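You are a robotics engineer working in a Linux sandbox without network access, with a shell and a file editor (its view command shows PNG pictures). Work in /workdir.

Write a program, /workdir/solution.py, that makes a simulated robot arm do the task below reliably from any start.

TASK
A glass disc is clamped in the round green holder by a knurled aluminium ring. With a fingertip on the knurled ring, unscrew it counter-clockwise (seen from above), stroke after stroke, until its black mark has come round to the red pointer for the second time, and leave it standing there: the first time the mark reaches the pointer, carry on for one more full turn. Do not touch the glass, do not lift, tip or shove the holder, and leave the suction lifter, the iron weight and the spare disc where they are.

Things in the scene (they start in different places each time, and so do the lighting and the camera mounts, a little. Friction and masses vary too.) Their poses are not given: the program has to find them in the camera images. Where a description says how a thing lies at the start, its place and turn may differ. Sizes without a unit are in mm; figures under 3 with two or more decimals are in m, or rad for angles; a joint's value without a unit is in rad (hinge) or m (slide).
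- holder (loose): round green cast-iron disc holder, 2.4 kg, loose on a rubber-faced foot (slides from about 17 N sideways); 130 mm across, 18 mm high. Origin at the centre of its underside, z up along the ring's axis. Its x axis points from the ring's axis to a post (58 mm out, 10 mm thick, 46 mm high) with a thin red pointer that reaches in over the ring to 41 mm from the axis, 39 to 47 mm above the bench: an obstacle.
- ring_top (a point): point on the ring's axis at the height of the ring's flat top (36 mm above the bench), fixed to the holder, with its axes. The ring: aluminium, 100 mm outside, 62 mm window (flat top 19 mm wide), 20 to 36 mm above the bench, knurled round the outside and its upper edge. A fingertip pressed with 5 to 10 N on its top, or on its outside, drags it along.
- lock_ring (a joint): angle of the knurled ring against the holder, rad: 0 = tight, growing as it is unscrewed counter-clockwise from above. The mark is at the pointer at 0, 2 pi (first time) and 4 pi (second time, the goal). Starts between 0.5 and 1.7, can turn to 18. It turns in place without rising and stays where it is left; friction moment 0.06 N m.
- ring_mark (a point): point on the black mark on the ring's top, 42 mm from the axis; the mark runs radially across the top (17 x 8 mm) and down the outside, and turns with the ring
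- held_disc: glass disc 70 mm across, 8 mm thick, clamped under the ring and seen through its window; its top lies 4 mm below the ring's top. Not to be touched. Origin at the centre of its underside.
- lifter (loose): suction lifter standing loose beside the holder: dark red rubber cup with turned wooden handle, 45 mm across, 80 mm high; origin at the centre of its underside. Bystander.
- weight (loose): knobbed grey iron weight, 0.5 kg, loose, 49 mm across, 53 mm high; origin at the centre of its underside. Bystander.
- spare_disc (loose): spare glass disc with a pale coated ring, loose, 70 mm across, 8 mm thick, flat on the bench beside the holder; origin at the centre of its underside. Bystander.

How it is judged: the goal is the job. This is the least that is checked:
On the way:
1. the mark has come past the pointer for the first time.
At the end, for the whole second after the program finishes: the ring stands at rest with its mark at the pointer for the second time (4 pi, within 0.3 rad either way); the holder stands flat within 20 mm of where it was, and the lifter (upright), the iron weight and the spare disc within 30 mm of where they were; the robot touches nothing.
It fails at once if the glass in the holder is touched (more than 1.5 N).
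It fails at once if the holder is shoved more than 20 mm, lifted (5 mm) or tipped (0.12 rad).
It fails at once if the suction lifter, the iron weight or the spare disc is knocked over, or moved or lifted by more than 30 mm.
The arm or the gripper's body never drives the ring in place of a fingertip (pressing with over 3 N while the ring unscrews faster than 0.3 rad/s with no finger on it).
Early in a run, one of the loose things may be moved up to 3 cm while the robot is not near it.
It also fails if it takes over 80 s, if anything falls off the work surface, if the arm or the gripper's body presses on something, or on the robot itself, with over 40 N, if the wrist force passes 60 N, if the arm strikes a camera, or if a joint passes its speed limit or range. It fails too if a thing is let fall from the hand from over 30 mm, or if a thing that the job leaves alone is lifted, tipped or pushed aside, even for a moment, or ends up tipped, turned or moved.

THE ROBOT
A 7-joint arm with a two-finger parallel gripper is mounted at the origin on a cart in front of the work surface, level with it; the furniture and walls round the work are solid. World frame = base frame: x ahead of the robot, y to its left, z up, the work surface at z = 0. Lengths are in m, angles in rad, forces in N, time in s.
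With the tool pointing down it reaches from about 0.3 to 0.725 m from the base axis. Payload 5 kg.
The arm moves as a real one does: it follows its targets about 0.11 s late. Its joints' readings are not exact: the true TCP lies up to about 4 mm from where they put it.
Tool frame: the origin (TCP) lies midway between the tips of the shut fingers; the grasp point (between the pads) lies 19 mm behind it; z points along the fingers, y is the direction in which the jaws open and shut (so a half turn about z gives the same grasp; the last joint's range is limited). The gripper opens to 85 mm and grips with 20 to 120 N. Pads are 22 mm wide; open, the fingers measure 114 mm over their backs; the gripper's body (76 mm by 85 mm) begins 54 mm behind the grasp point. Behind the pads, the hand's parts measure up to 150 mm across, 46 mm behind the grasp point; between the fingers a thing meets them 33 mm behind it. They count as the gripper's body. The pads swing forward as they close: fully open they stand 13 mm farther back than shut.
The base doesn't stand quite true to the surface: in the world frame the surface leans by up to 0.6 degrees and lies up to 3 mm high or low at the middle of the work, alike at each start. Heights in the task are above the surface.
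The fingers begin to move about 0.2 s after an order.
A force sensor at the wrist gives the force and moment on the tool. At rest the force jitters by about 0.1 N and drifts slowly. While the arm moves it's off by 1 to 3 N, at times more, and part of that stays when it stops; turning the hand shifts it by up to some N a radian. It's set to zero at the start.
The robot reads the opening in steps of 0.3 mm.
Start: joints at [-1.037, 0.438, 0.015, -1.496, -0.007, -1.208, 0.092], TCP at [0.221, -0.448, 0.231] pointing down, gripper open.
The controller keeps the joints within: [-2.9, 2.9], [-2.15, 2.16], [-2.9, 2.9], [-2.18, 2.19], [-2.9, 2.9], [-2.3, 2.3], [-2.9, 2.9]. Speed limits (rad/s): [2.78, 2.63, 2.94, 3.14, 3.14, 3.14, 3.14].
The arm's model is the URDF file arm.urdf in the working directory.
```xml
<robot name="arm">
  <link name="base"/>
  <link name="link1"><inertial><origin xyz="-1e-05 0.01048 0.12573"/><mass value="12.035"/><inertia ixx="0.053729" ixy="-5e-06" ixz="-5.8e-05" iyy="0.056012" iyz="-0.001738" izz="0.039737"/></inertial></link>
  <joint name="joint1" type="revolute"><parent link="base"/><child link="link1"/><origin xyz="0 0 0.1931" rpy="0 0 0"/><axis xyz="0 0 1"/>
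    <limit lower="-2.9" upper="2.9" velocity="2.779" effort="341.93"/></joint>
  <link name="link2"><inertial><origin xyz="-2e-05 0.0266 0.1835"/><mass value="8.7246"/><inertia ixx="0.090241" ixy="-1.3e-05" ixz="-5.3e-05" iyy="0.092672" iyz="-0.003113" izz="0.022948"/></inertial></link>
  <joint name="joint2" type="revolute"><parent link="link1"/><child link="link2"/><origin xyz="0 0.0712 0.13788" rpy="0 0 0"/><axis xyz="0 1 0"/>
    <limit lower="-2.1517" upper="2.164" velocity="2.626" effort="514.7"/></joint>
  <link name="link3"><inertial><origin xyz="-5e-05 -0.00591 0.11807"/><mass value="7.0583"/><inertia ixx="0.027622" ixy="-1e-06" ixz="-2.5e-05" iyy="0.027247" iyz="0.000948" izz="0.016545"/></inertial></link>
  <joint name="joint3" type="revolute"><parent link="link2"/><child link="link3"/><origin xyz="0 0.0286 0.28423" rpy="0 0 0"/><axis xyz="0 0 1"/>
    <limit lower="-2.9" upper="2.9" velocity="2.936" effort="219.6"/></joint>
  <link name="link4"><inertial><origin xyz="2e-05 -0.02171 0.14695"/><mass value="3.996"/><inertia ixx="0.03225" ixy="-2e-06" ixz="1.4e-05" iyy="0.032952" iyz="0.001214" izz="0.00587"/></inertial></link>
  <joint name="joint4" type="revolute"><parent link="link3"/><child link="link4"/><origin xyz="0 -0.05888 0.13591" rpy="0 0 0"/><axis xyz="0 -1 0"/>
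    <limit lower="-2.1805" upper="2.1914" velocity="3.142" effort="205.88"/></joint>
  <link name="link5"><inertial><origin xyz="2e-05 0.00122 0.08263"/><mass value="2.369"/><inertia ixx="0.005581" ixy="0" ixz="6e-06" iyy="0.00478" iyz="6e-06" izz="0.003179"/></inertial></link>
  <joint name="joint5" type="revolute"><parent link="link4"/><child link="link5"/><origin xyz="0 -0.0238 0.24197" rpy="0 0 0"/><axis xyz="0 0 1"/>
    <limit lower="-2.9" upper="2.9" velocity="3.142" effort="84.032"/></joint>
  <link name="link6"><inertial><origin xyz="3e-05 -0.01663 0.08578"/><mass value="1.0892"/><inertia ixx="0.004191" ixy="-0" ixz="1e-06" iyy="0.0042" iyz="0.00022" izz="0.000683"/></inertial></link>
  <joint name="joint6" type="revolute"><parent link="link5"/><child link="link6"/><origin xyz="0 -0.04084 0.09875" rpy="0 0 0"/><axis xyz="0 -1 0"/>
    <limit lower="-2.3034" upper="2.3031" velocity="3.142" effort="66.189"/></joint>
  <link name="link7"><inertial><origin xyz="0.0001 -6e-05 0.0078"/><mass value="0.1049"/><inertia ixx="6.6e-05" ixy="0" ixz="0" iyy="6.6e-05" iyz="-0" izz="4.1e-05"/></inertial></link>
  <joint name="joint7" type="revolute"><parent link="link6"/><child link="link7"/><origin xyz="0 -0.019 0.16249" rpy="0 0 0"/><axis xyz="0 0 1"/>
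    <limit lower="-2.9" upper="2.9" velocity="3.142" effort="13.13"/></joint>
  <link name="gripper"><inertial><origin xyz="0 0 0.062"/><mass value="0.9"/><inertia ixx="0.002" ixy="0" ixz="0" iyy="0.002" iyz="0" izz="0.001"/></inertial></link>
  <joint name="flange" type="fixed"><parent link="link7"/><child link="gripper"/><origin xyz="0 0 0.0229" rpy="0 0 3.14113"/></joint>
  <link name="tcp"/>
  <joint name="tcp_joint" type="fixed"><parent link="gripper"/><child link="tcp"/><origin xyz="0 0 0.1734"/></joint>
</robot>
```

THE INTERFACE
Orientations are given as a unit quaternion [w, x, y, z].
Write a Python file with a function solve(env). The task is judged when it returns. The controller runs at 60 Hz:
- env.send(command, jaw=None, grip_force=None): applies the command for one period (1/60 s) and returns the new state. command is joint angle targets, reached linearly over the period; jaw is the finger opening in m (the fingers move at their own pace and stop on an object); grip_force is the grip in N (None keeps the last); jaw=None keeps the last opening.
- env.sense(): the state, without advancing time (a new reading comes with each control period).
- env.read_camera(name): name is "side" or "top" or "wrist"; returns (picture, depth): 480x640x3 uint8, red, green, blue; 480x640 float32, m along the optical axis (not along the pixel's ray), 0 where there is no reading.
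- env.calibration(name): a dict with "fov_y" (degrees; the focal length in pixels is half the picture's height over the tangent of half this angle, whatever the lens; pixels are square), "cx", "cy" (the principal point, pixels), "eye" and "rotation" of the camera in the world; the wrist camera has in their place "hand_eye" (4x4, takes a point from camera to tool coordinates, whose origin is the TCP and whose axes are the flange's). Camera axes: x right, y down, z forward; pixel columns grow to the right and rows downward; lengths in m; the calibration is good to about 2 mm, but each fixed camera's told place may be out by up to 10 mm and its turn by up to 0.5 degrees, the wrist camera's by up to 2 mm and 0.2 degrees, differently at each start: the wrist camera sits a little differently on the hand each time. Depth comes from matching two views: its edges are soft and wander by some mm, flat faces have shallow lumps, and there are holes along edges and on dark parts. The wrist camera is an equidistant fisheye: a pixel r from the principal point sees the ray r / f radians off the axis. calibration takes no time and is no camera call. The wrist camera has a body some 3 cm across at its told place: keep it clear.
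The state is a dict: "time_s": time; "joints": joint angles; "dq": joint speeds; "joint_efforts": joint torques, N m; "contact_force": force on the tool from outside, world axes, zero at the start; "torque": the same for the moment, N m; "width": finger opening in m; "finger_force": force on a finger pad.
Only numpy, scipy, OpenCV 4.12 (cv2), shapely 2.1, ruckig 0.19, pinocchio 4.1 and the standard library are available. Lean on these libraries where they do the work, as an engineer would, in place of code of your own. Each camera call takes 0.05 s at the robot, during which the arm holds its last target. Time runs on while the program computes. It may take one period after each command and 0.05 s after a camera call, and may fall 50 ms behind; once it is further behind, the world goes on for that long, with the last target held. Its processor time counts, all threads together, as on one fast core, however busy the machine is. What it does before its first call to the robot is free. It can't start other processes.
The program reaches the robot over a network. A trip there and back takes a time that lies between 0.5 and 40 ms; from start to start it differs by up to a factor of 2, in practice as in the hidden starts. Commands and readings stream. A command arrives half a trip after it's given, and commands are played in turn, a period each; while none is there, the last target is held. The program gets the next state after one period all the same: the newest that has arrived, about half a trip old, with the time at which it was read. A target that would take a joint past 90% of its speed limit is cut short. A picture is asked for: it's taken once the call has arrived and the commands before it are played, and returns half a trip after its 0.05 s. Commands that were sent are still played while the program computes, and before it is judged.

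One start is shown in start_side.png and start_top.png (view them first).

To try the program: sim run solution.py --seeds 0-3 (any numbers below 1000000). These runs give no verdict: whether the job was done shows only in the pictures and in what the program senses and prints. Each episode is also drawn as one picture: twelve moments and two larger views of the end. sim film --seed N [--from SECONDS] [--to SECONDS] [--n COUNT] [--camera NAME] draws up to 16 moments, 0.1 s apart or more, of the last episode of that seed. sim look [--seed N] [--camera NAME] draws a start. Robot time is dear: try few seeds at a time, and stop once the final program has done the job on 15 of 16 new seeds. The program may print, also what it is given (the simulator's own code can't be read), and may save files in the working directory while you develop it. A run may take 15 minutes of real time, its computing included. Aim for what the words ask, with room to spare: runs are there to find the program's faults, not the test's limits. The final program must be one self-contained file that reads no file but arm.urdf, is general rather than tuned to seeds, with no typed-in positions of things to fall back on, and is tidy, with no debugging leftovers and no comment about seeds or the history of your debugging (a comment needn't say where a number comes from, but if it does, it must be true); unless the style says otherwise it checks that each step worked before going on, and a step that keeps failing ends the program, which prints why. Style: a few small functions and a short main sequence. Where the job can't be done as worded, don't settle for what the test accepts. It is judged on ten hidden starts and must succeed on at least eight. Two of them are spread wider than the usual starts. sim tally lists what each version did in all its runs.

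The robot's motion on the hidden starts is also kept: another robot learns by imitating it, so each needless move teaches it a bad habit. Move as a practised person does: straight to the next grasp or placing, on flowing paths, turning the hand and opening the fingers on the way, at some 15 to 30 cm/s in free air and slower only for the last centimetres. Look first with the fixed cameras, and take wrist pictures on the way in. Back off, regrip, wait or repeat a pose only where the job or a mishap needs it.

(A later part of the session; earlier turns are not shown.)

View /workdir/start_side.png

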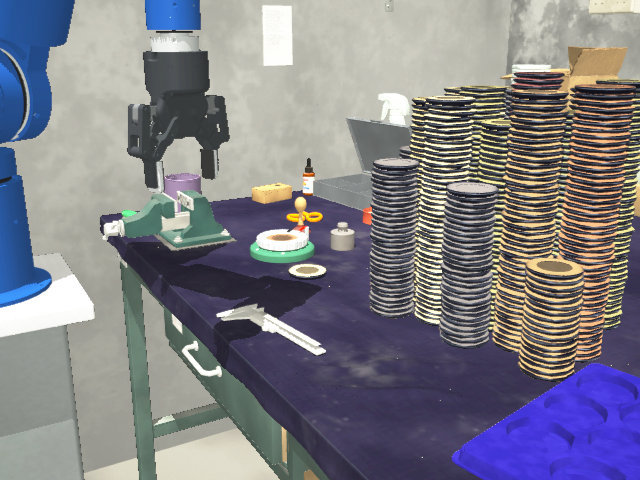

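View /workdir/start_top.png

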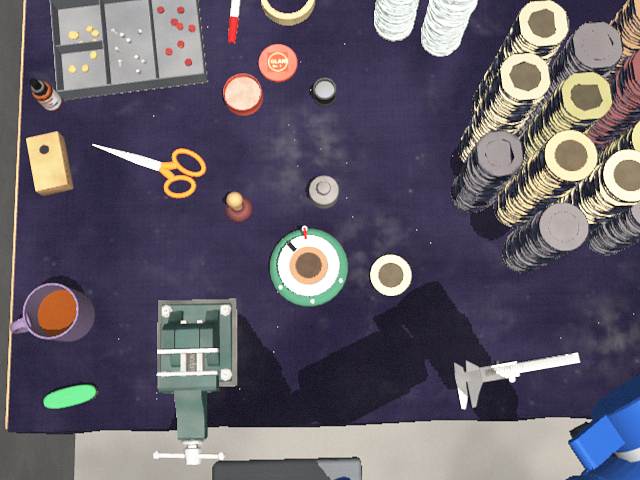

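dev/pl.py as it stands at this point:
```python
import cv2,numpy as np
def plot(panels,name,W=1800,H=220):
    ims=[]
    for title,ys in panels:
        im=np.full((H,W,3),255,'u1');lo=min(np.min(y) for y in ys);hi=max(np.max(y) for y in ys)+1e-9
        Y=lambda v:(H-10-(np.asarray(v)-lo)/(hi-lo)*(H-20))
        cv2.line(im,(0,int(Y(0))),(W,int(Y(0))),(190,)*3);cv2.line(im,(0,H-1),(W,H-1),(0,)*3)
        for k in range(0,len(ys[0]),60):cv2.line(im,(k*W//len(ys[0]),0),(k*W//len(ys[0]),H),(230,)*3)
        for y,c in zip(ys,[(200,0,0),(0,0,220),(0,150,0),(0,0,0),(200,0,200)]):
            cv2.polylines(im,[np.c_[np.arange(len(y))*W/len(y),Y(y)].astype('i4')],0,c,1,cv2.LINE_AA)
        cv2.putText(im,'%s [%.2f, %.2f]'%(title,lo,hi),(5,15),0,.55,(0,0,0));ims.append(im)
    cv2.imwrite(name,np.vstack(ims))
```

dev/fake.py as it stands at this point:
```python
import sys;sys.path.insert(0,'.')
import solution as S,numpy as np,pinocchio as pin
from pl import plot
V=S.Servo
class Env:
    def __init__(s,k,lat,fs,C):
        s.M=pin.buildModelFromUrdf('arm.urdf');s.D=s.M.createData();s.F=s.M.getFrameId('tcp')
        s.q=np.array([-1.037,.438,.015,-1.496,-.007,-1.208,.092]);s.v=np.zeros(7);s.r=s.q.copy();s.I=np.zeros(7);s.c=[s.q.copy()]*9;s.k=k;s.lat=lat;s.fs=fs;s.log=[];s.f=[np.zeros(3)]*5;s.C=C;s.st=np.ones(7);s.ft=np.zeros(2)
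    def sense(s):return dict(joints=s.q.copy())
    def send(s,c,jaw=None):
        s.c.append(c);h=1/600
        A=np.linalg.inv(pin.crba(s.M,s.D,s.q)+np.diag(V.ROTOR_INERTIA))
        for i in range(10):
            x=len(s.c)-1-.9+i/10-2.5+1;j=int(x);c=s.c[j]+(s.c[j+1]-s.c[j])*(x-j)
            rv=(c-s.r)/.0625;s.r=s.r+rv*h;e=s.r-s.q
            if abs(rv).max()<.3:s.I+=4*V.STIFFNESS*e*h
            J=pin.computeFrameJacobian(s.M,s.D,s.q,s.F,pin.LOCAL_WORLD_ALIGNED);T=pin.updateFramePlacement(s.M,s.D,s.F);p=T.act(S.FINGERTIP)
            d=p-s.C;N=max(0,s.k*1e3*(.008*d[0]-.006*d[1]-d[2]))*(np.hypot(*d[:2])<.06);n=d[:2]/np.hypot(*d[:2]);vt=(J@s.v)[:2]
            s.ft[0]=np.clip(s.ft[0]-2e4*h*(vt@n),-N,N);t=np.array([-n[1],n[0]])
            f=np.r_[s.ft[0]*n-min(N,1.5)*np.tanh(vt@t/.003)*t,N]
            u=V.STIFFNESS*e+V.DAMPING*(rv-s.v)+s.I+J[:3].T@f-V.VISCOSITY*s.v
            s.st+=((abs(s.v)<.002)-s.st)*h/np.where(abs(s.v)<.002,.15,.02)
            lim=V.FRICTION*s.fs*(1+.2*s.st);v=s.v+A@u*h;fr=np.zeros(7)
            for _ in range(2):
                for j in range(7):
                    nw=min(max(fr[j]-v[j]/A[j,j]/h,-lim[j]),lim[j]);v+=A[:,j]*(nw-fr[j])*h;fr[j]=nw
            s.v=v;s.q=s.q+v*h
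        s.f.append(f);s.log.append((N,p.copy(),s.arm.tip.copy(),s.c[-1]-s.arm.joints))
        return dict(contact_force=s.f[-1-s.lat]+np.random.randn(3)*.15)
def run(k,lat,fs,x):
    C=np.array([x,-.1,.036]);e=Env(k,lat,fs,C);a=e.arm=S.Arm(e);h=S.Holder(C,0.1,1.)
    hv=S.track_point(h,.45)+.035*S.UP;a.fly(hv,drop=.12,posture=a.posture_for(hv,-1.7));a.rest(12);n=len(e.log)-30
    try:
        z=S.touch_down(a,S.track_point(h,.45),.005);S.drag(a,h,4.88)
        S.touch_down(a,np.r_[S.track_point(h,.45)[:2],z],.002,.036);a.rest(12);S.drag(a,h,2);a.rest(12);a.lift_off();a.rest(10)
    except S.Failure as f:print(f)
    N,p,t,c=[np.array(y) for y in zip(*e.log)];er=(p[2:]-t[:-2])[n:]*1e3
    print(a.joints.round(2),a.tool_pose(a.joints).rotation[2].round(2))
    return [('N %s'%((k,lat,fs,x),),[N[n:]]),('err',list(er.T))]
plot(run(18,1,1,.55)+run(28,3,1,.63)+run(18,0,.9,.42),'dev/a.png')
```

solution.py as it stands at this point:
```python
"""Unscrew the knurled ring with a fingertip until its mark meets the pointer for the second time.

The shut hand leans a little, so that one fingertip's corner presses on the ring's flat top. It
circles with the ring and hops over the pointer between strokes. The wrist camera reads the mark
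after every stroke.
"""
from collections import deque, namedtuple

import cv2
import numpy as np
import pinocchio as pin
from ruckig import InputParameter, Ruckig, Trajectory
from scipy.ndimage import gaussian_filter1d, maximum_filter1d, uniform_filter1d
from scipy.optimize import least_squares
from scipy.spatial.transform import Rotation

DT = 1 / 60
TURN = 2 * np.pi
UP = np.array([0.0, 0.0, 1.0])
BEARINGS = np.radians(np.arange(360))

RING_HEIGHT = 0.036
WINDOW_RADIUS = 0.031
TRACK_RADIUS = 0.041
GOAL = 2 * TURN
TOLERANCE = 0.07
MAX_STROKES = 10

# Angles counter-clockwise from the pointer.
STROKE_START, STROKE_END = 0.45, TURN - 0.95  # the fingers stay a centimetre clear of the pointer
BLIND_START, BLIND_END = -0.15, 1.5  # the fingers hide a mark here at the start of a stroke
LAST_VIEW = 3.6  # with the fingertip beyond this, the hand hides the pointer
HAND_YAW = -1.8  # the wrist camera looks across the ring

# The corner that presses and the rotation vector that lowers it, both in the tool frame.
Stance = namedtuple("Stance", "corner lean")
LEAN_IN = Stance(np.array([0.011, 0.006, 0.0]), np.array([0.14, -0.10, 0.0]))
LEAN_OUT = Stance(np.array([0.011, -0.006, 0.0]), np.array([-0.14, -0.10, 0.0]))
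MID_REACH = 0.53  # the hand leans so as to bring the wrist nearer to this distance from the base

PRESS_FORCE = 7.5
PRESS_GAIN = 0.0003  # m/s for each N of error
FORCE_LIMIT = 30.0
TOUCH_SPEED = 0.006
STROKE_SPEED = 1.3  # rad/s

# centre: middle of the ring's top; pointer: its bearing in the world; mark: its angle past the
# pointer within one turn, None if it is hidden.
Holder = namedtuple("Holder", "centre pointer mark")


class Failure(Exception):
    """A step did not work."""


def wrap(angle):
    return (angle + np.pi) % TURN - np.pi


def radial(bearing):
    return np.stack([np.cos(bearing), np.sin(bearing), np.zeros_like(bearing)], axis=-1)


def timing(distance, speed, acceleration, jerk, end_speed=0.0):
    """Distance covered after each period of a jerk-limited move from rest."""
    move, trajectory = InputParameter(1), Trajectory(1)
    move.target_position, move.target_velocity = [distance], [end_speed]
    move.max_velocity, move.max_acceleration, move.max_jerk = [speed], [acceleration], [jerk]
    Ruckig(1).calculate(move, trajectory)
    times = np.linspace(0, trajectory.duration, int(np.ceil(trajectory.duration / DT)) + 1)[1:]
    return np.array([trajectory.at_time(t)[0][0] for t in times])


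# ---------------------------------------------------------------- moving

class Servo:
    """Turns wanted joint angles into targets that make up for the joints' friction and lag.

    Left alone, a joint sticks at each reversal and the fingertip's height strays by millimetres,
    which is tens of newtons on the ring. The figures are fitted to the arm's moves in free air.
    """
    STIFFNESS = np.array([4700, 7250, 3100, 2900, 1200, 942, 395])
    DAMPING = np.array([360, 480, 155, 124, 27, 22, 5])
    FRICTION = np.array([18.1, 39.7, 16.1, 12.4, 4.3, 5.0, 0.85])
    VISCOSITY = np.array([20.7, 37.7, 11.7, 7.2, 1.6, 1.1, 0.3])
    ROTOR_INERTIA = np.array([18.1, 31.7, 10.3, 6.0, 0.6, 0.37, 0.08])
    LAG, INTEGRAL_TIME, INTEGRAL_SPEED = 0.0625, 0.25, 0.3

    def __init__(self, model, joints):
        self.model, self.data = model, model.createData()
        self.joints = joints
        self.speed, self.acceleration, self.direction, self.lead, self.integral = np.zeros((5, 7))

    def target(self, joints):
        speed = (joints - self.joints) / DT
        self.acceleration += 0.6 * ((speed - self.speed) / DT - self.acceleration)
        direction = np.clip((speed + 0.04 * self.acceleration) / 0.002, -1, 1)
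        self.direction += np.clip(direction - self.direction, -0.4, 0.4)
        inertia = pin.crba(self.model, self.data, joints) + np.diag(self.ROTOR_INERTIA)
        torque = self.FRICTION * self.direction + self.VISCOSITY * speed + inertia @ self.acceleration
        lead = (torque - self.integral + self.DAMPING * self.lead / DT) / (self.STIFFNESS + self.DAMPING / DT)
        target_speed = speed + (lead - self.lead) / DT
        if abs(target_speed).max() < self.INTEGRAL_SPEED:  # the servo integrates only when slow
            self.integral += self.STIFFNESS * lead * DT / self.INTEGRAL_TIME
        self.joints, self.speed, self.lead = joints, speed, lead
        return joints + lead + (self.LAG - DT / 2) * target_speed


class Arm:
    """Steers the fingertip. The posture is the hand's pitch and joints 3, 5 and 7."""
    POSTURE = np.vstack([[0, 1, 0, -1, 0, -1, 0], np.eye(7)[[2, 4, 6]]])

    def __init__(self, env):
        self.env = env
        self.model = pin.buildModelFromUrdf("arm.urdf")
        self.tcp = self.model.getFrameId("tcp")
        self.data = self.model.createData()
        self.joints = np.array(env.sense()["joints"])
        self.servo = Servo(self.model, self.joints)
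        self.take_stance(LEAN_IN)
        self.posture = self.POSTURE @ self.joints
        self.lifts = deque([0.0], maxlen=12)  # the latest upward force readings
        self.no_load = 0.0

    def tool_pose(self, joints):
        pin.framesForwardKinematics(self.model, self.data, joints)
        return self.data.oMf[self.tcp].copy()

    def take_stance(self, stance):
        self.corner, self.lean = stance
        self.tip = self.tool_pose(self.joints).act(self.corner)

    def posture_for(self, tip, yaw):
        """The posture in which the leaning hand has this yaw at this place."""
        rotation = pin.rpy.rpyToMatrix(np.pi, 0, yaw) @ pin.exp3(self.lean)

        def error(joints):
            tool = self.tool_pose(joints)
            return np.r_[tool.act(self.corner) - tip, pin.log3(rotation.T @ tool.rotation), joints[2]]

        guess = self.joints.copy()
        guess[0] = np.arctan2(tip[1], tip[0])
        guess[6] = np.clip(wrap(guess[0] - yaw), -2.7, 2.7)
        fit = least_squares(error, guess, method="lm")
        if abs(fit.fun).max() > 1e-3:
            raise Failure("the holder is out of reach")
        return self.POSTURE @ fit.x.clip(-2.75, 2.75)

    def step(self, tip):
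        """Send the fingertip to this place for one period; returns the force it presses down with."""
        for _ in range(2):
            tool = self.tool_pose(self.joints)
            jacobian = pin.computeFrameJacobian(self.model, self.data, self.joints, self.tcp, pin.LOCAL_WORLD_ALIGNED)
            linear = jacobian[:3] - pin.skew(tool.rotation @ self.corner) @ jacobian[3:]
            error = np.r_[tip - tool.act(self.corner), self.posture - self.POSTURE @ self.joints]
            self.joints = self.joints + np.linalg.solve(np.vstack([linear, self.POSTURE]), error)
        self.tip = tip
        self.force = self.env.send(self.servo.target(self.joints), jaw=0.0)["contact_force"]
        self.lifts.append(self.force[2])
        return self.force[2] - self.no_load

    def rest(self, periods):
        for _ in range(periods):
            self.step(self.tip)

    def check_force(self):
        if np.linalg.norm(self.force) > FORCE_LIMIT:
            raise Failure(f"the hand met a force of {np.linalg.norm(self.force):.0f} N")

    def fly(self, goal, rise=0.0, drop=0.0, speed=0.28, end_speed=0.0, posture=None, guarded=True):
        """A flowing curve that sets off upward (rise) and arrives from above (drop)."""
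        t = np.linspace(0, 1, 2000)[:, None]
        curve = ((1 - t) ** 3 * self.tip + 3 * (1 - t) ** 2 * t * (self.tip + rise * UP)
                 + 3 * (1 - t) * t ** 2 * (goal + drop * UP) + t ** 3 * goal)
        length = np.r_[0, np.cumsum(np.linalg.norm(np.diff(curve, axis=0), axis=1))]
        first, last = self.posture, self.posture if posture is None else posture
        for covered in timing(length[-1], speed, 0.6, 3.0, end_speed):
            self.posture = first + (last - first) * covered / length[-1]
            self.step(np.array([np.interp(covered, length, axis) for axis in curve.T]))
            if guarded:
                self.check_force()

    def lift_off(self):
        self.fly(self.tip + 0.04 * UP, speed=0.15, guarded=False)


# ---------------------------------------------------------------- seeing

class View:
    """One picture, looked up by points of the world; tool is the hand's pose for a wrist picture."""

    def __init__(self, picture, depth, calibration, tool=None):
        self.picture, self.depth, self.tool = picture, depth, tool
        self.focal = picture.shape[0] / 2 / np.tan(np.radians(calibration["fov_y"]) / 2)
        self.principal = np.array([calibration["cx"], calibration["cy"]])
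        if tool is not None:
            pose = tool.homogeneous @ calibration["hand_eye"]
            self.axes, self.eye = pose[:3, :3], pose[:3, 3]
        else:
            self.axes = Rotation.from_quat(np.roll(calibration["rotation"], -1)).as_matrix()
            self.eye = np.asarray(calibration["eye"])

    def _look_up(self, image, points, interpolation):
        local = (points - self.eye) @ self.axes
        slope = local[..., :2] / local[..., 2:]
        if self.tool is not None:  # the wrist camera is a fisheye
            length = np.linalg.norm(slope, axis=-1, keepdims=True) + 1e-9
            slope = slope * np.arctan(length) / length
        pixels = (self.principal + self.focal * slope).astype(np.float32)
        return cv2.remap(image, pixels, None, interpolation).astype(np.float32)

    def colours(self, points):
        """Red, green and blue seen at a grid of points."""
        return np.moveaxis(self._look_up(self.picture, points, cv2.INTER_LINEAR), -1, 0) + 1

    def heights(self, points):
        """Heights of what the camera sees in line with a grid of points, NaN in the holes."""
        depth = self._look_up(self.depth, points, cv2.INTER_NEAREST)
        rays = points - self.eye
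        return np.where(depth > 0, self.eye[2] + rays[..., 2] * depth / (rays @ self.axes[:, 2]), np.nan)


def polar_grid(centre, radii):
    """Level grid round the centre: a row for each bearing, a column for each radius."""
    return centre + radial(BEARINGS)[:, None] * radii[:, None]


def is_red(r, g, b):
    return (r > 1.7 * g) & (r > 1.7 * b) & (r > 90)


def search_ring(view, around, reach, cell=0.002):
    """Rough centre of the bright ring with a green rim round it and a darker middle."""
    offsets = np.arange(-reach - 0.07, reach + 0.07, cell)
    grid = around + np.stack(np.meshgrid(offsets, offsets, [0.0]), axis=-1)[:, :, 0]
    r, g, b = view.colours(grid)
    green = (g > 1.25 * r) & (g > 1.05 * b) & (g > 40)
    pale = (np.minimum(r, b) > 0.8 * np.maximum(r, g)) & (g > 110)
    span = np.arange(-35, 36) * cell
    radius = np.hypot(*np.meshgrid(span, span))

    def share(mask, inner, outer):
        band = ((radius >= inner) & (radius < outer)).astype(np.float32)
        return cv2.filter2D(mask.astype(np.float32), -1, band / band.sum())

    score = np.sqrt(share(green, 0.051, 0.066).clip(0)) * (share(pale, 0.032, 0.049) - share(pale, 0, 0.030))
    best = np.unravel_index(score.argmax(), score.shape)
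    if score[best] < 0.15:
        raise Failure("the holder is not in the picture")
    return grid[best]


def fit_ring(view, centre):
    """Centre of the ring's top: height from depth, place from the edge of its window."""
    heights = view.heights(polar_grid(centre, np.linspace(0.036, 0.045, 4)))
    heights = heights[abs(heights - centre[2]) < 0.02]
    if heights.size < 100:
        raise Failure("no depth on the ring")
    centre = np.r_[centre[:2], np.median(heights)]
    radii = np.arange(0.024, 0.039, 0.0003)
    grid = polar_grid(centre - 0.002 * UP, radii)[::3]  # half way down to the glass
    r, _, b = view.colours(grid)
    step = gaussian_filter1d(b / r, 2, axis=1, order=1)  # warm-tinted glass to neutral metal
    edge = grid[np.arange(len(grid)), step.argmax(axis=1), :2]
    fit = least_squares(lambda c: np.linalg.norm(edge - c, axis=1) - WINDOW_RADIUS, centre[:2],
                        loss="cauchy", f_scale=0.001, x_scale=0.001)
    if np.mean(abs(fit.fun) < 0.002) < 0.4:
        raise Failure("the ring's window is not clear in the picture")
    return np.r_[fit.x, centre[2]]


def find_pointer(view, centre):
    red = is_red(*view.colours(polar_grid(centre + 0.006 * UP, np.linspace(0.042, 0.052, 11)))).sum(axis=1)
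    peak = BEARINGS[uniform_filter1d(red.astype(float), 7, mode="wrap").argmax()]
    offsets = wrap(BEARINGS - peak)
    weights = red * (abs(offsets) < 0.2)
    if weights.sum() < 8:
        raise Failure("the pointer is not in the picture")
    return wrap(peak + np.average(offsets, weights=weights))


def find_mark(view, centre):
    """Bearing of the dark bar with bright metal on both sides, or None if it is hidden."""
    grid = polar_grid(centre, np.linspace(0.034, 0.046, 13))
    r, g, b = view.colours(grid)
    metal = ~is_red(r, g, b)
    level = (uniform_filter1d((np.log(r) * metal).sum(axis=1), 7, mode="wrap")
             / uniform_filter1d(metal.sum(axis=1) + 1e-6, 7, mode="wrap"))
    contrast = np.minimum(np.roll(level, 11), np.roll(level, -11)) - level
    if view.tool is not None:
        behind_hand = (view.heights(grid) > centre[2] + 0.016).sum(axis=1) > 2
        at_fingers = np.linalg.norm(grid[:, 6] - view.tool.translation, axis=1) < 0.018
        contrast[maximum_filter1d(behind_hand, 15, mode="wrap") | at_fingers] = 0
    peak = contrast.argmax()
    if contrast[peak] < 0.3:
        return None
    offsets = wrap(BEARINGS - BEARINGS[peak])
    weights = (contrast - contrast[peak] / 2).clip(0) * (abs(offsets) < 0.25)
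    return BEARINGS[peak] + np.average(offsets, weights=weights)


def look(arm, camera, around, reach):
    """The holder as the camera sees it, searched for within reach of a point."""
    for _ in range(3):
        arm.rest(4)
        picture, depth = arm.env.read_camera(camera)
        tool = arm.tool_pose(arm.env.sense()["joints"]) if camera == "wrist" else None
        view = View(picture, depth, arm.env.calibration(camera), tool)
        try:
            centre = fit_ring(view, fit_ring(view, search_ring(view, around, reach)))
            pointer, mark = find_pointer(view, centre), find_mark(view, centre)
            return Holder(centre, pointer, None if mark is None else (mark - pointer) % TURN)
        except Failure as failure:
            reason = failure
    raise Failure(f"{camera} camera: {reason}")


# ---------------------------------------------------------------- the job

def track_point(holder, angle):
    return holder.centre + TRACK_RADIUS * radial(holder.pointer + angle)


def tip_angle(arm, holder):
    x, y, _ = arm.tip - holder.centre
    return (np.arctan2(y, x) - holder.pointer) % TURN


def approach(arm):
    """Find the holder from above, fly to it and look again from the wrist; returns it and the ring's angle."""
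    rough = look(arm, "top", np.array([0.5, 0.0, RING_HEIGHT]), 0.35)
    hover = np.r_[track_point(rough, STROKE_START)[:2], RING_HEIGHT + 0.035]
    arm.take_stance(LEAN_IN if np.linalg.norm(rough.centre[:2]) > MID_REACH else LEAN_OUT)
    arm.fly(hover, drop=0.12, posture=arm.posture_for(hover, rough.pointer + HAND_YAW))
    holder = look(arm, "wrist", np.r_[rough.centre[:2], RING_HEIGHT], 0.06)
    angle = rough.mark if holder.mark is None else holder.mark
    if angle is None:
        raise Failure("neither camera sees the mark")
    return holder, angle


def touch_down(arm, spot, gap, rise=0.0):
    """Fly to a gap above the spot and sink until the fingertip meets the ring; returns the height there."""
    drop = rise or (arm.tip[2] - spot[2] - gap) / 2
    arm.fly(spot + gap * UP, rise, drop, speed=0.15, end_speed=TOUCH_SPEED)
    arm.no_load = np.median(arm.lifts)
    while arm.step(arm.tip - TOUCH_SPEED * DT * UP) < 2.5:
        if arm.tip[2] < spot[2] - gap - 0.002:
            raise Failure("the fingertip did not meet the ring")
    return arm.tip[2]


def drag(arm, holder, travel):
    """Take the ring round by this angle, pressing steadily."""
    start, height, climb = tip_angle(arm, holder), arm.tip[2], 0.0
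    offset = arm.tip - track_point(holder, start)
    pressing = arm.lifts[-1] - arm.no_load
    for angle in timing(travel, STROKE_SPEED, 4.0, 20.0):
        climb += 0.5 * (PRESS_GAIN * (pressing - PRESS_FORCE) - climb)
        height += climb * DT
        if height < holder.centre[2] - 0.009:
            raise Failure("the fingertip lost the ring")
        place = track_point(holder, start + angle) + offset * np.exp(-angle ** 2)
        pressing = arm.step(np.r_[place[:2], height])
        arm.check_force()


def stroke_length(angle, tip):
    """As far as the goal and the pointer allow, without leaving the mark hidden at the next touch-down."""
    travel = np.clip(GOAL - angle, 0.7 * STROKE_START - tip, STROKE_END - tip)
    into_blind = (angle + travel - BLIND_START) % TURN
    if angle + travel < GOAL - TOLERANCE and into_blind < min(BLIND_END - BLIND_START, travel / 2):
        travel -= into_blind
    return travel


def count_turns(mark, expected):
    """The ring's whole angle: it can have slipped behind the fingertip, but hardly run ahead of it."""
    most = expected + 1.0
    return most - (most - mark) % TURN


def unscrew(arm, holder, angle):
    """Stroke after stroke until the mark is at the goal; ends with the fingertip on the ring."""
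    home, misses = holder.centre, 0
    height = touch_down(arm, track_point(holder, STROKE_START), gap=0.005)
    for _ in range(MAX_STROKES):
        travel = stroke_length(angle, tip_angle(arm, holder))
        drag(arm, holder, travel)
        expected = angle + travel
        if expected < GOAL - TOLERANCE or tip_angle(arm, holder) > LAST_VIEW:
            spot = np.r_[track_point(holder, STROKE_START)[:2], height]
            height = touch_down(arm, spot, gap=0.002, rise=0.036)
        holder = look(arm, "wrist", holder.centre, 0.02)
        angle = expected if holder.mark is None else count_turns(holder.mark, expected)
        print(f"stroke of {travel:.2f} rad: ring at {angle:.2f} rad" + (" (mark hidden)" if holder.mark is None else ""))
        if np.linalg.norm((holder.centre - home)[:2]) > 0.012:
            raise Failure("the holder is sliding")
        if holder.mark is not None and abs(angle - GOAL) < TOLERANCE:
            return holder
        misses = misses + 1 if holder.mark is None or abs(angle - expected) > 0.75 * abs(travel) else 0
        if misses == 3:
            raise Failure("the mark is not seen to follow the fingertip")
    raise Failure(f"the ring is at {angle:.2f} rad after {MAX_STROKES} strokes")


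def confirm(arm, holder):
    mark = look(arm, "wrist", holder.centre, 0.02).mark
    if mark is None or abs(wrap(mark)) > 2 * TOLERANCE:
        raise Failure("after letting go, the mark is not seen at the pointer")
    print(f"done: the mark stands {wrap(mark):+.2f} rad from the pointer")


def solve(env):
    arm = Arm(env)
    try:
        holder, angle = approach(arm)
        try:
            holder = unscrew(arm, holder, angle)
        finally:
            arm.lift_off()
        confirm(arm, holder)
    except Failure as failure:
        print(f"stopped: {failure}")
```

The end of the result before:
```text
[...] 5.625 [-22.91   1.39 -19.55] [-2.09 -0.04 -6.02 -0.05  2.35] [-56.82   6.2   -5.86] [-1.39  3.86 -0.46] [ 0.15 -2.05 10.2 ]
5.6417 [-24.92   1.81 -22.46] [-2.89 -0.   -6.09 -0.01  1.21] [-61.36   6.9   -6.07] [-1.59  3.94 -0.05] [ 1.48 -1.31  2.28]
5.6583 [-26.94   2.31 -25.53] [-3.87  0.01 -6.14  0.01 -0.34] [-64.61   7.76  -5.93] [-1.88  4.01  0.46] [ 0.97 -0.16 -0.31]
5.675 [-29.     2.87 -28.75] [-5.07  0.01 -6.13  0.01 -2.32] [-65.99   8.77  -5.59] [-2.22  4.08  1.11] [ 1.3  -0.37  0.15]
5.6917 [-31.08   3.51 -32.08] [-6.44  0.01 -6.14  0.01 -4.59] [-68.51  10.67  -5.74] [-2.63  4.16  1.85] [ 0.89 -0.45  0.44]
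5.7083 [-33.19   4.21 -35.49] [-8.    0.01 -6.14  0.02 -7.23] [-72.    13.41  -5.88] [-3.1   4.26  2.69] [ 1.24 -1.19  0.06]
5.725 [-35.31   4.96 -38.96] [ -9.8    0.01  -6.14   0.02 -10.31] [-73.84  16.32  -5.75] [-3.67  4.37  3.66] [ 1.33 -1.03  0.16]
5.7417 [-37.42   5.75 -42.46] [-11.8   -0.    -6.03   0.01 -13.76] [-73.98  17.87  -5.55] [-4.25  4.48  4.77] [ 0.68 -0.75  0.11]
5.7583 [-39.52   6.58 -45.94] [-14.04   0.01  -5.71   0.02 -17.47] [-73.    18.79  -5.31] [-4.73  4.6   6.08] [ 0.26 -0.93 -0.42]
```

```bash
cd /workdir; cat > dev/d2.py <<'E'
import sys;sys.path.insert(0,'.')
from solution import *
import pickle,glob
from scipy.signal import lfilter
from pl import plot
M=pin.buildModelFromUrdf('arm.urdf');D=M.createData();P=[]
def lp(r,t,dt=1/600):a=np.exp(-dt/t);return lfilter([1-a],[1,-a],r-r[0],axis=0)+r[0]
for f in sorted(glob.glob('dev/r_*'))[-int(sys.argv[1]):]:
    log,_=pickle.load(open(f,'rb'));log=log[int(sys.argv[2]):int(sys.argv[3])];c=np.array([l[0] for l in log])
    q,dq,u,F,t=[np.array([l[1][k] for l in log]) for k in('joints','dq','joint_efforts','contact_force','time_s')]
    u=u-np.array([pin.nonLinearEffects(M,D,*x).copy() for x in zip(q,dq)]);n=len(c);tc=np.arange(n)/60;tf=np.arange(n*10)/600
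    def I(d):
        r=lp(np.array([np.interp(tf-d,tc,y) for y in c.T]).T,.0625);v=np.gradient(r,axis=0)[::10]*600;r=r[::10]
        return u-Servo.STIFFNESS*(r-q)-Servo.DAMPING*(v-dq),r-q
    d=min(np.arange(.02,.1,.002),key=lambda d:np.abs(np.diff(I(d)[0][20:,1])).mean());print(d)
    i,e=I(d);P.append((f+' I2, 3*I4, 8*I6, Fz, kp e2',[i[15:,1],3*i[15:,3],8*i[15:,5],F[15:,2],e[15:,1]*7250]))
plot(P,'dev/a.png',H=400)
E
python3 dev/d2.py 3 215 400
```

View /workdir/dev/a.png

```text
0.03999999999999998
0.03999999999999998
0.03999999999999998
```

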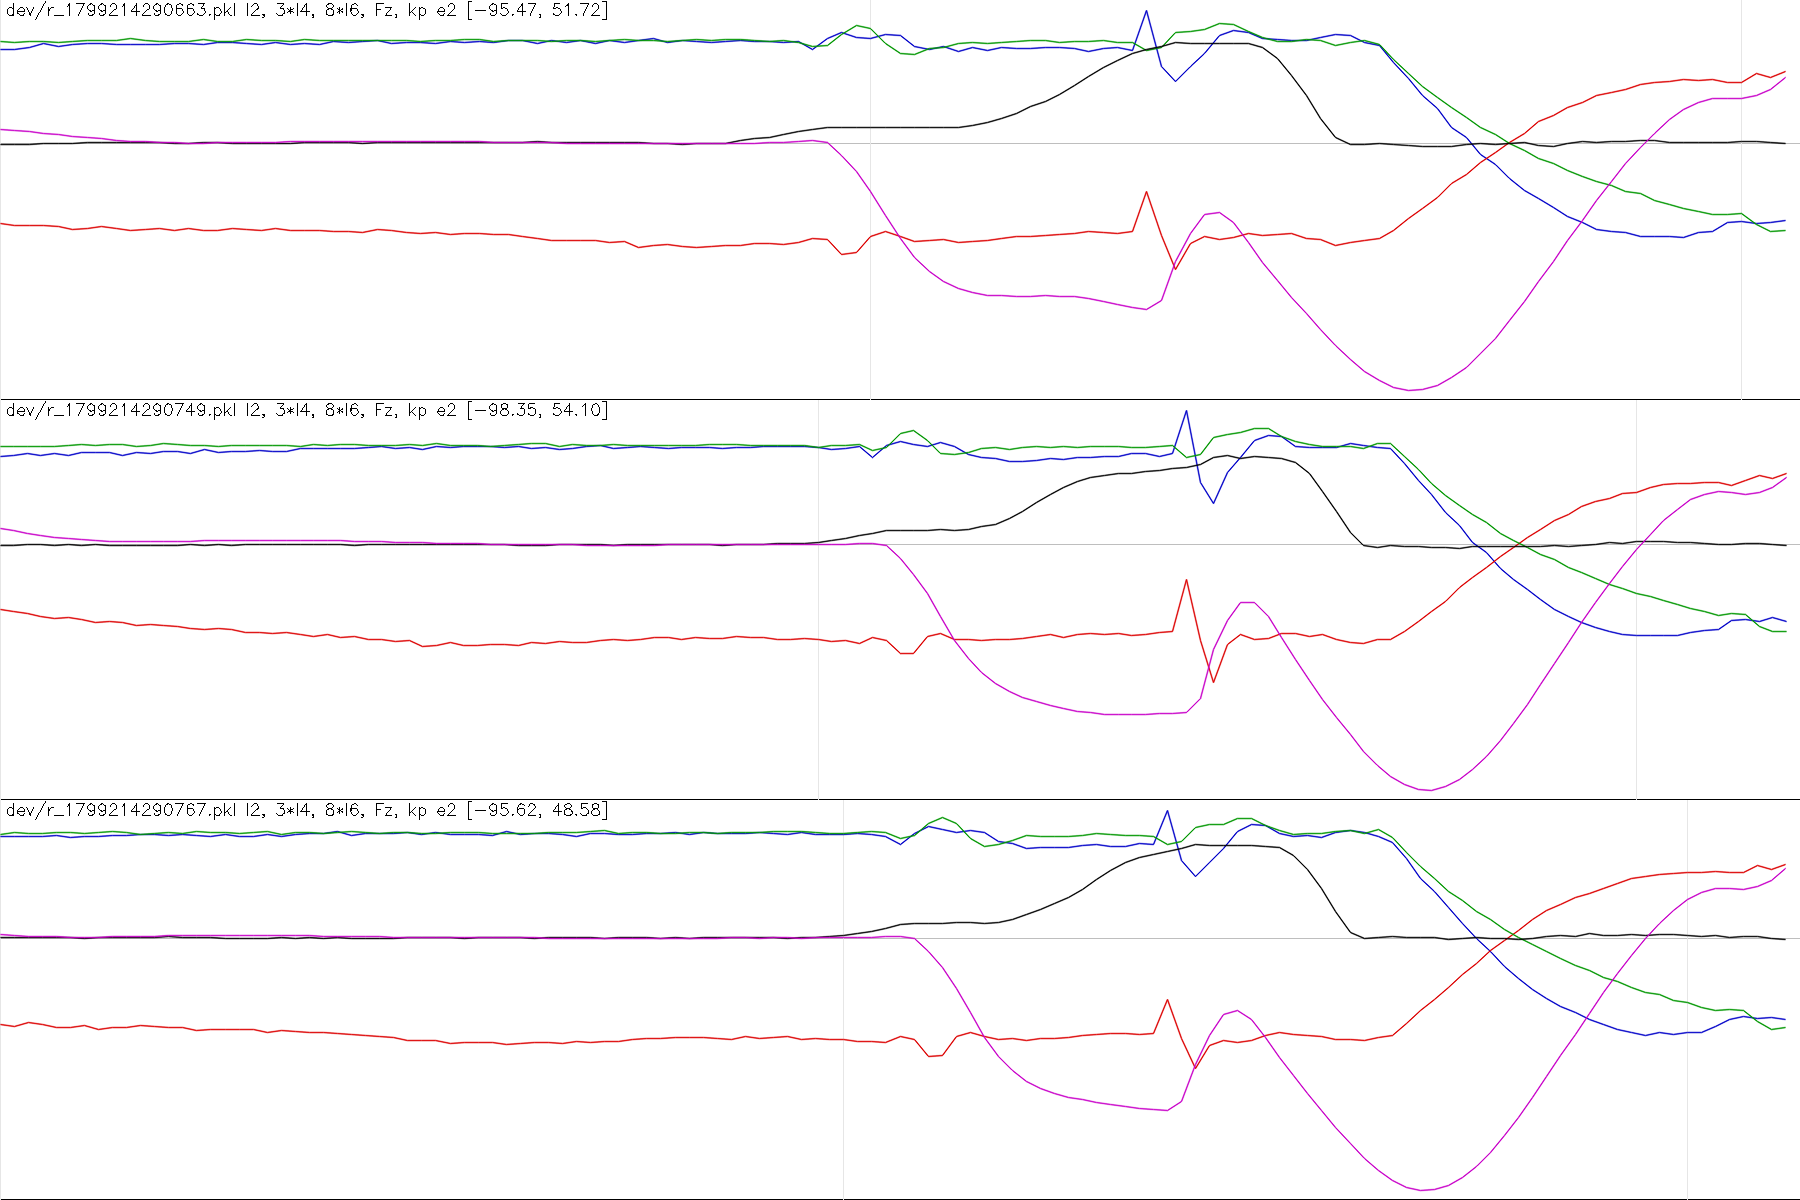

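```bash
cd /workdir; python3 - <<'E'
s=open('solution.py').read()
s=s.replace("def target(self, joints):","def target(self, joints, touching):")
s=s.replace("if abs(target_speed).max() < self.INTEGRAL_SPEED:  # the servo integrates only when slow","if not touching and abs(target_speed).max() < self.INTEGRAL_SPEED:  # else the servo holds its integral")
s=s.replace("self.force = self.env.send(self.servo.target(self.joints), jaw=0.0)","self.force = self.env.send(self.servo.target(self.joints, self.touching), jaw=0.0)")
s=s.replace("""        return self.force[2] - self.no_load
""","""        pressing = self.force[2] - self.no_load
        self.touching = pressing > (0.7 if self.touching else 2.5)
        return pressing
""").replace("        self.no_load = 0.0\n","        self.no_load, self.touching = 0.0, False\n")
s=s.replace("(speed + 0.04 * self.acceleration) / 0.002","(speed + self.AHEAD * self.acceleration) / self.V0").replace("-0.4, 0.4)","-self.RATE, self.RATE)").replace("    LAG, INT","    AHEAD,RATE,V0,ST=.04,.4,.002,0\n    LAG, INT")
s=s.replace("self.FRICTION * self.direction +","self.FRICTION * self.direction * (1 + self.ST * np.exp(-abs(speed) / 0.015)) +")
open('solution.py','w').write(s)
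s=open('dev/fake.py').read()
s=s.replace("if abs(rv).max()<.3:","s.tc+=h\n            if abs(rv).max()<.3 and s.tc>.05:").replace("s.ft=np.zeros(2)","s.ft=np.zeros(2);s.tc=1").replace("            s.ft[0]=np","            if N>.3:s.tc=0\n            s.ft[0]=np").replace("S.FINGERTIP","s.arm.corner")
s=s.replace("hv=S.track_point(h,.45)+.035*S.UP;","a.take_stance(S.LEAN_IN if x>.53 else S.LEAN_OUT);hv=S.track_point(h,.45)+.035*S.UP;")
s=s.replace("z=S.touch_down(a,S.track_point(h,.45),.005);S.drag(a,h,4.88)","z=S.touch_down(a,S.track_point(h,.45),.005);i0=len(e.log);S.drag(a,h,4.88);K=list(range(i0,len(e.log)))").replace("a.rest(12);S.drag(a,h,2);","a.rest(12);i0=len(e.log);S.drag(a,h,2);K+=range(i0,len(e.log));")
s=s.replace("print(f)","print(f);K=list(range(n,len(e.log)))").replace("    print(a.joints.round(2),a.tool_pose(a.joints).rotation[2].round(2))\n","    R.append((N[K].std(),N[K].min(),N[K].max()))\n")
s=s[:s.index("plot(run(")]+'''R=[]
def trial(p):
    R.clear();S.PRESS_GAIN,V.AHEAD,V.RATE,V.V0,V.ST=p
    P=run(27,0,1,.55)+run(27,2,1,.63)+run(27,1,1,.45)
    print(p,np.round(R,1).ravel(),flush=True);return P
if __name__=='__main__':
    import multiprocessing as mp
    b=[.0006,.04,.4,.002,.0];L=[b]
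    for i,vs in enumerate([(.0003,.001,.0014),(0.,.02,.07),(.25,.7),(.0007,.005),(.1,.2,.3)]):
        for v in vs:L.append(b[:i]+[v]+b[i+1:])
    plot(mp.Pool(4).map(trial,L)[0],'dev/a.png')
'''
open('dev/fake.py','w').write(s)
E
OMP_NUM_THREADS=1 python3 dev/fake.py
```

View /workdir/dev/a.png

```text
the hand met a force of 30 N
the hand met a force of 31 N
the hand met a force of 32 N
[0.0014, 0.04, 0.4, 0.002, 0.0] [ 7.9  0.  30.2  7.7  0.  29.6  7.4  0.  31.2]
[0.0006, 0.04, 0.4, 0.002, 0.0] [ 1.9  0.  16.1  2.7  0.  16.8  2.3  0.  16.6]
[0.0003, 0.04, 0.4, 0.002, 0.0] [ 2.4  0.8 13.4  2.9  0.  16.8  2.7  0.  20. ]
[0.001, 0.04, 0.4, 0.002, 0.0] [ 6.1  0.  24.8  6.3  0.  23.1  7.1  0.  23.4]
[0.0006, 0.0, 0.4, 0.002, 0.0] [ 2.5  0.  22.2  2.9  0.  21.   2.6  0.  19.2]
[0.0006, 0.07, 0.4, 0.002, 0.0] [ 2.3  0.  16.7  3.2  0.  21.4  2.8  0.  18.7]
[0.0006, 0.02, 0.4, 0.002, 0.0] [ 2.3  0.  19.7  2.8  0.  20.3  2.4  0.  17.5]
[0.0006, 0.04, 0.25, 0.002, 0.0] [ 2.4  0.  16.8  3.2  0.  22.5  2.6  0.  17.4]
[0.0006, 0.04, 0.7, 0.002, 0.0] [ 2.   0.  16.7  2.5  0.  14.9  2.3  0.  18.6]
[0.0006, 0.04, 0.4, 0.0007, 0.0] [ 2.2  0.  18.7  2.7  0.  17.6  2.3  0.  17.6]
[0.0006, 0.04, 0.4, 0.005, 0.0] [ 1.6  2.7 12.8  2.   2.6 15.   1.9  1.8 15.3]
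[0.0006, 0.04, 0.4, 0.002, 0.1] [ 2.   0.  14.1  3.9  0.  29.2  2.9  0.  20.4]
[0.0006, 0.04, 0.4, 0.002, 0.2] [ 2.7  0.  20.9  3.3  0.  21.   3.3  0.  23.3]
[0.0006, 0.04, 0.4, 0.002, 0.3] [ 2.9  0.  18.8  3.4  0.  22.5  3.5  0.  23.2]
```

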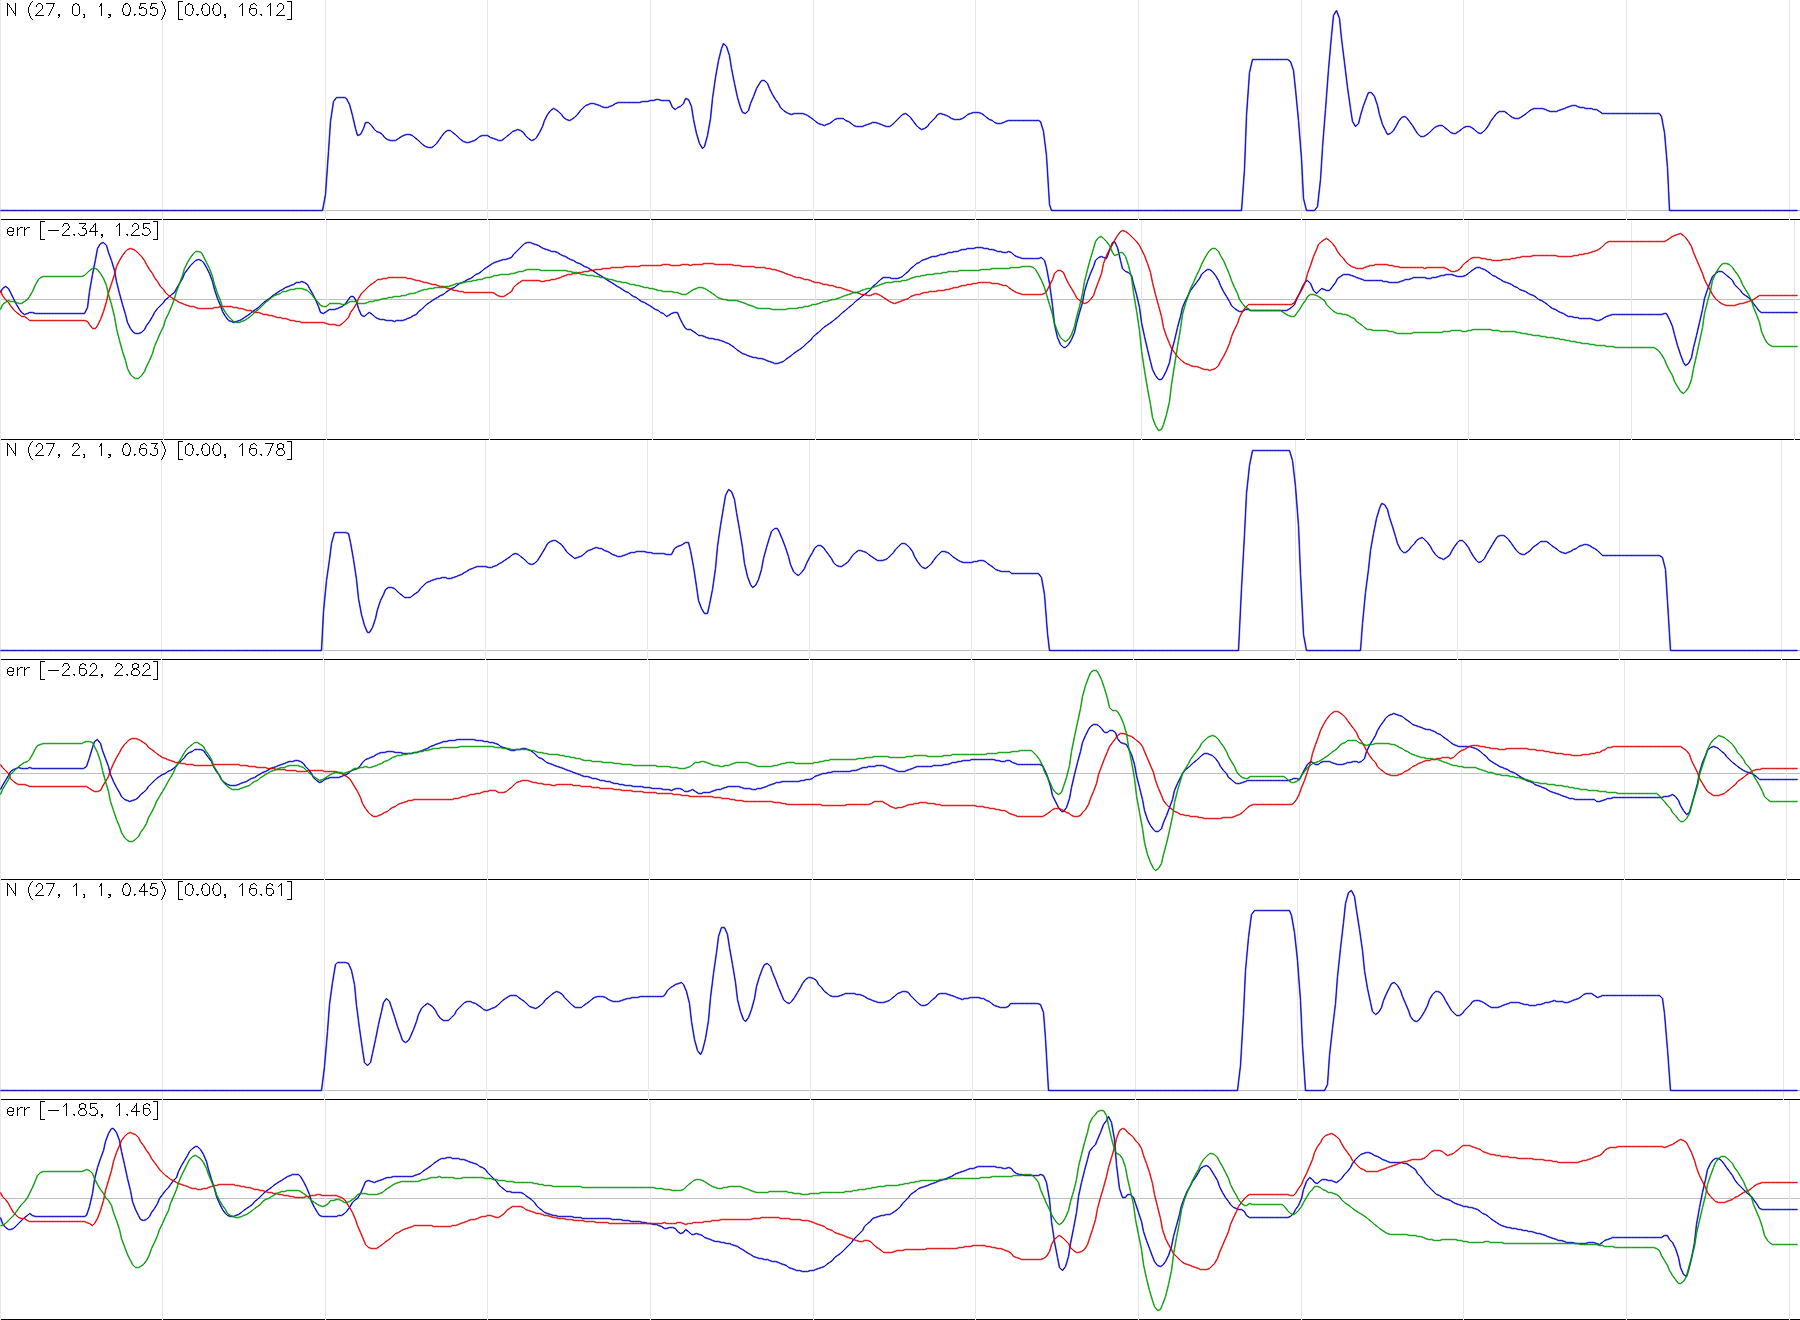

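```bash
cd /workdir; python3 - <<'E'
s=open('solution.py').read()
s=s.replace("climb += 0.5 *","climb += ALPHA *").replace("TOUCH_SPEED = 0.006","TOUCH_SPEED = 0.005\nALPHA=.5\nSACC=4.")
s=s.replace("STROKE_SPEED, 4.0, 20.0","STROKE_SPEED, SACC, 5 * SACC")
open('solution.py','w').write(s)
s=open('dev/fake.py').read()
s=s[:s.index("R=[]")]+'''R=[]
def trial(p):
    R.clear();S.PRESS_GAIN,V.AHEAD,V.RATE,V.V0,V.ST,S.ALPHA,S.SACC=p
    P=run(27,0,1,.55)+run(27,1,1,.63)+run(27,1,1,.45)
    r=np.array(R);return r[:,0].mean()+.1*(r[:,2]-r[:,1]).mean(),np.round(p,5).tolist(),np.round(R,1).ravel().tolist()
if __name__=='__main__':
    import multiprocessing as mp
    g=np.random.default_rng(0);L=[[g.uniform(.0002,.0007),g.uniform(.01,.08),g.uniform(.3,.9),g.uniform(.003,.015),g.choice([0,.1,.2]),g.choice([.15,.5,1]),g.choice([2.5,4,7])] for i in range(140)]
    for r in sorted(mp.Pool(4).map(trial,L))[:14]:print(r)
'''
open('dev/fake.py','w').write(s)
E
time OMP_NUM_THREADS=1 python3 dev/fake.py | tail -14
```

```text
(np.float64(2.6794903740315457), [0.00047, 0.04099, 0.85861, 0.00349, 0.0, 1.0, 7.0], [1.7, 2.8, 14.8, 1.8, 2.5, 12.2, 1.5, 3.0, 12.5])
(np.float64(2.7300697854028657), [0.00056, 0.04331, 0.38953, 0.00405, 0.0, 1.0, 4.0], [1.5, 3.2, 14.1, 1.7, 1.9, 12.9, 1.6, 2.6, 13.8])
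(np.float64(2.757231554595502), [0.00051, 0.01199, 0.73153, 0.00319, 0.0, 1.0, 2.5], [1.6, 4.0, 13.1, 1.7, 2.6, 15.4, 1.6, 1.3, 13.4])
(np.float64(2.8098977870283277), [0.00045, 0.06709, 0.43024, 0.0039, 0.0, 0.5, 4.0], [1.8, 1.2, 11.2, 2.0, 3.4, 11.3, 1.7, 1.8, 13.5])
(np.float64(2.810799078184107), [0.00049, 0.05216, 0.87745, 0.00387, 0.0, 0.5, 4.0], [1.5, 3.0, 12.7, 1.9, 1.0, 12.0, 1.7, 0.8, 13.4])
(np.float64(2.8660131685480223), [0.00043, 0.04552, 0.7738, 0.00411, 0.0, 0.5, 2.5], [1.8, 3.2, 16.3, 1.9, 2.1, 12.0, 1.6, 2.2, 12.8])
(np.float64(2.9588115119198837), [0.00051, 0.02898, 0.53109, 0.00509, 0.0, 1.0, 7.0], [1.7, 2.7, 14.5, 1.9, 2.5, 13.6, 1.9, 2.3, 13.5])
(np.float64(3.047787842247992), [0.00052, 0.02889, 0.32458, 0.0032, 0.0, 1.0, 4.0], [1.7, 3.1, 13.8, 2.0, 1.7, 16.5, 1.7, 2.3, 14.4])
(np.float64(3.0647441850474446), [0.00027, 0.03846, 0.84598, 0.00352, 0.1, 1.0, 7.0], [1.9, 2.8, 11.7, 2.5, 1.0, 12.3, 1.9, 2.4, 10.9])
(np.float64(3.069899113328523), [0.00049, 0.01807, 0.70152, 0.00308, 0.1, 0.15, 7.0], [1.6, 1.7, 11.5, 2.5, 0.7, 19.7, 1.4, 1.9, 10.5])
(np.float64(3.1091782568060067), [0.00034, 0.05919, 0.86628, 0.00452, 0.0, 1.0, 4.0], [2.1, 2.8, 12.2, 2.3, 2.2, 12.4, 1.9, 1.8, 12.8])
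(np.float64(3.1525545448963905), [0.00035, 0.06374, 0.64241, 0.00413, 0.0, 0.5, 7.0], [2.1, 2.5, 11.5, 2.4, 2.6, 12.4, 2.0, 1.6, 12.6])
(np.float64(3.215794785360033), [0.00042, 0.03846, 0.4839, 0.00578, 0.0, 0.5, 4.0], [2.0, 2.8, 16.0, 2.1, 2.6, 14.9, 1.9, 2.5, 13.7])
(np.float64(3.2667492587159375), [0.0006, 0.04422, 0.89322, 0.0052, 0.0, 0.15, 7.0], [1.8, 2.9, 14.7, 2.1, 3.5, 16.5, 2.0, 1.2, 15.2])

real	1m14.233s
user	4m42.391s
sys	0m0.217s
```

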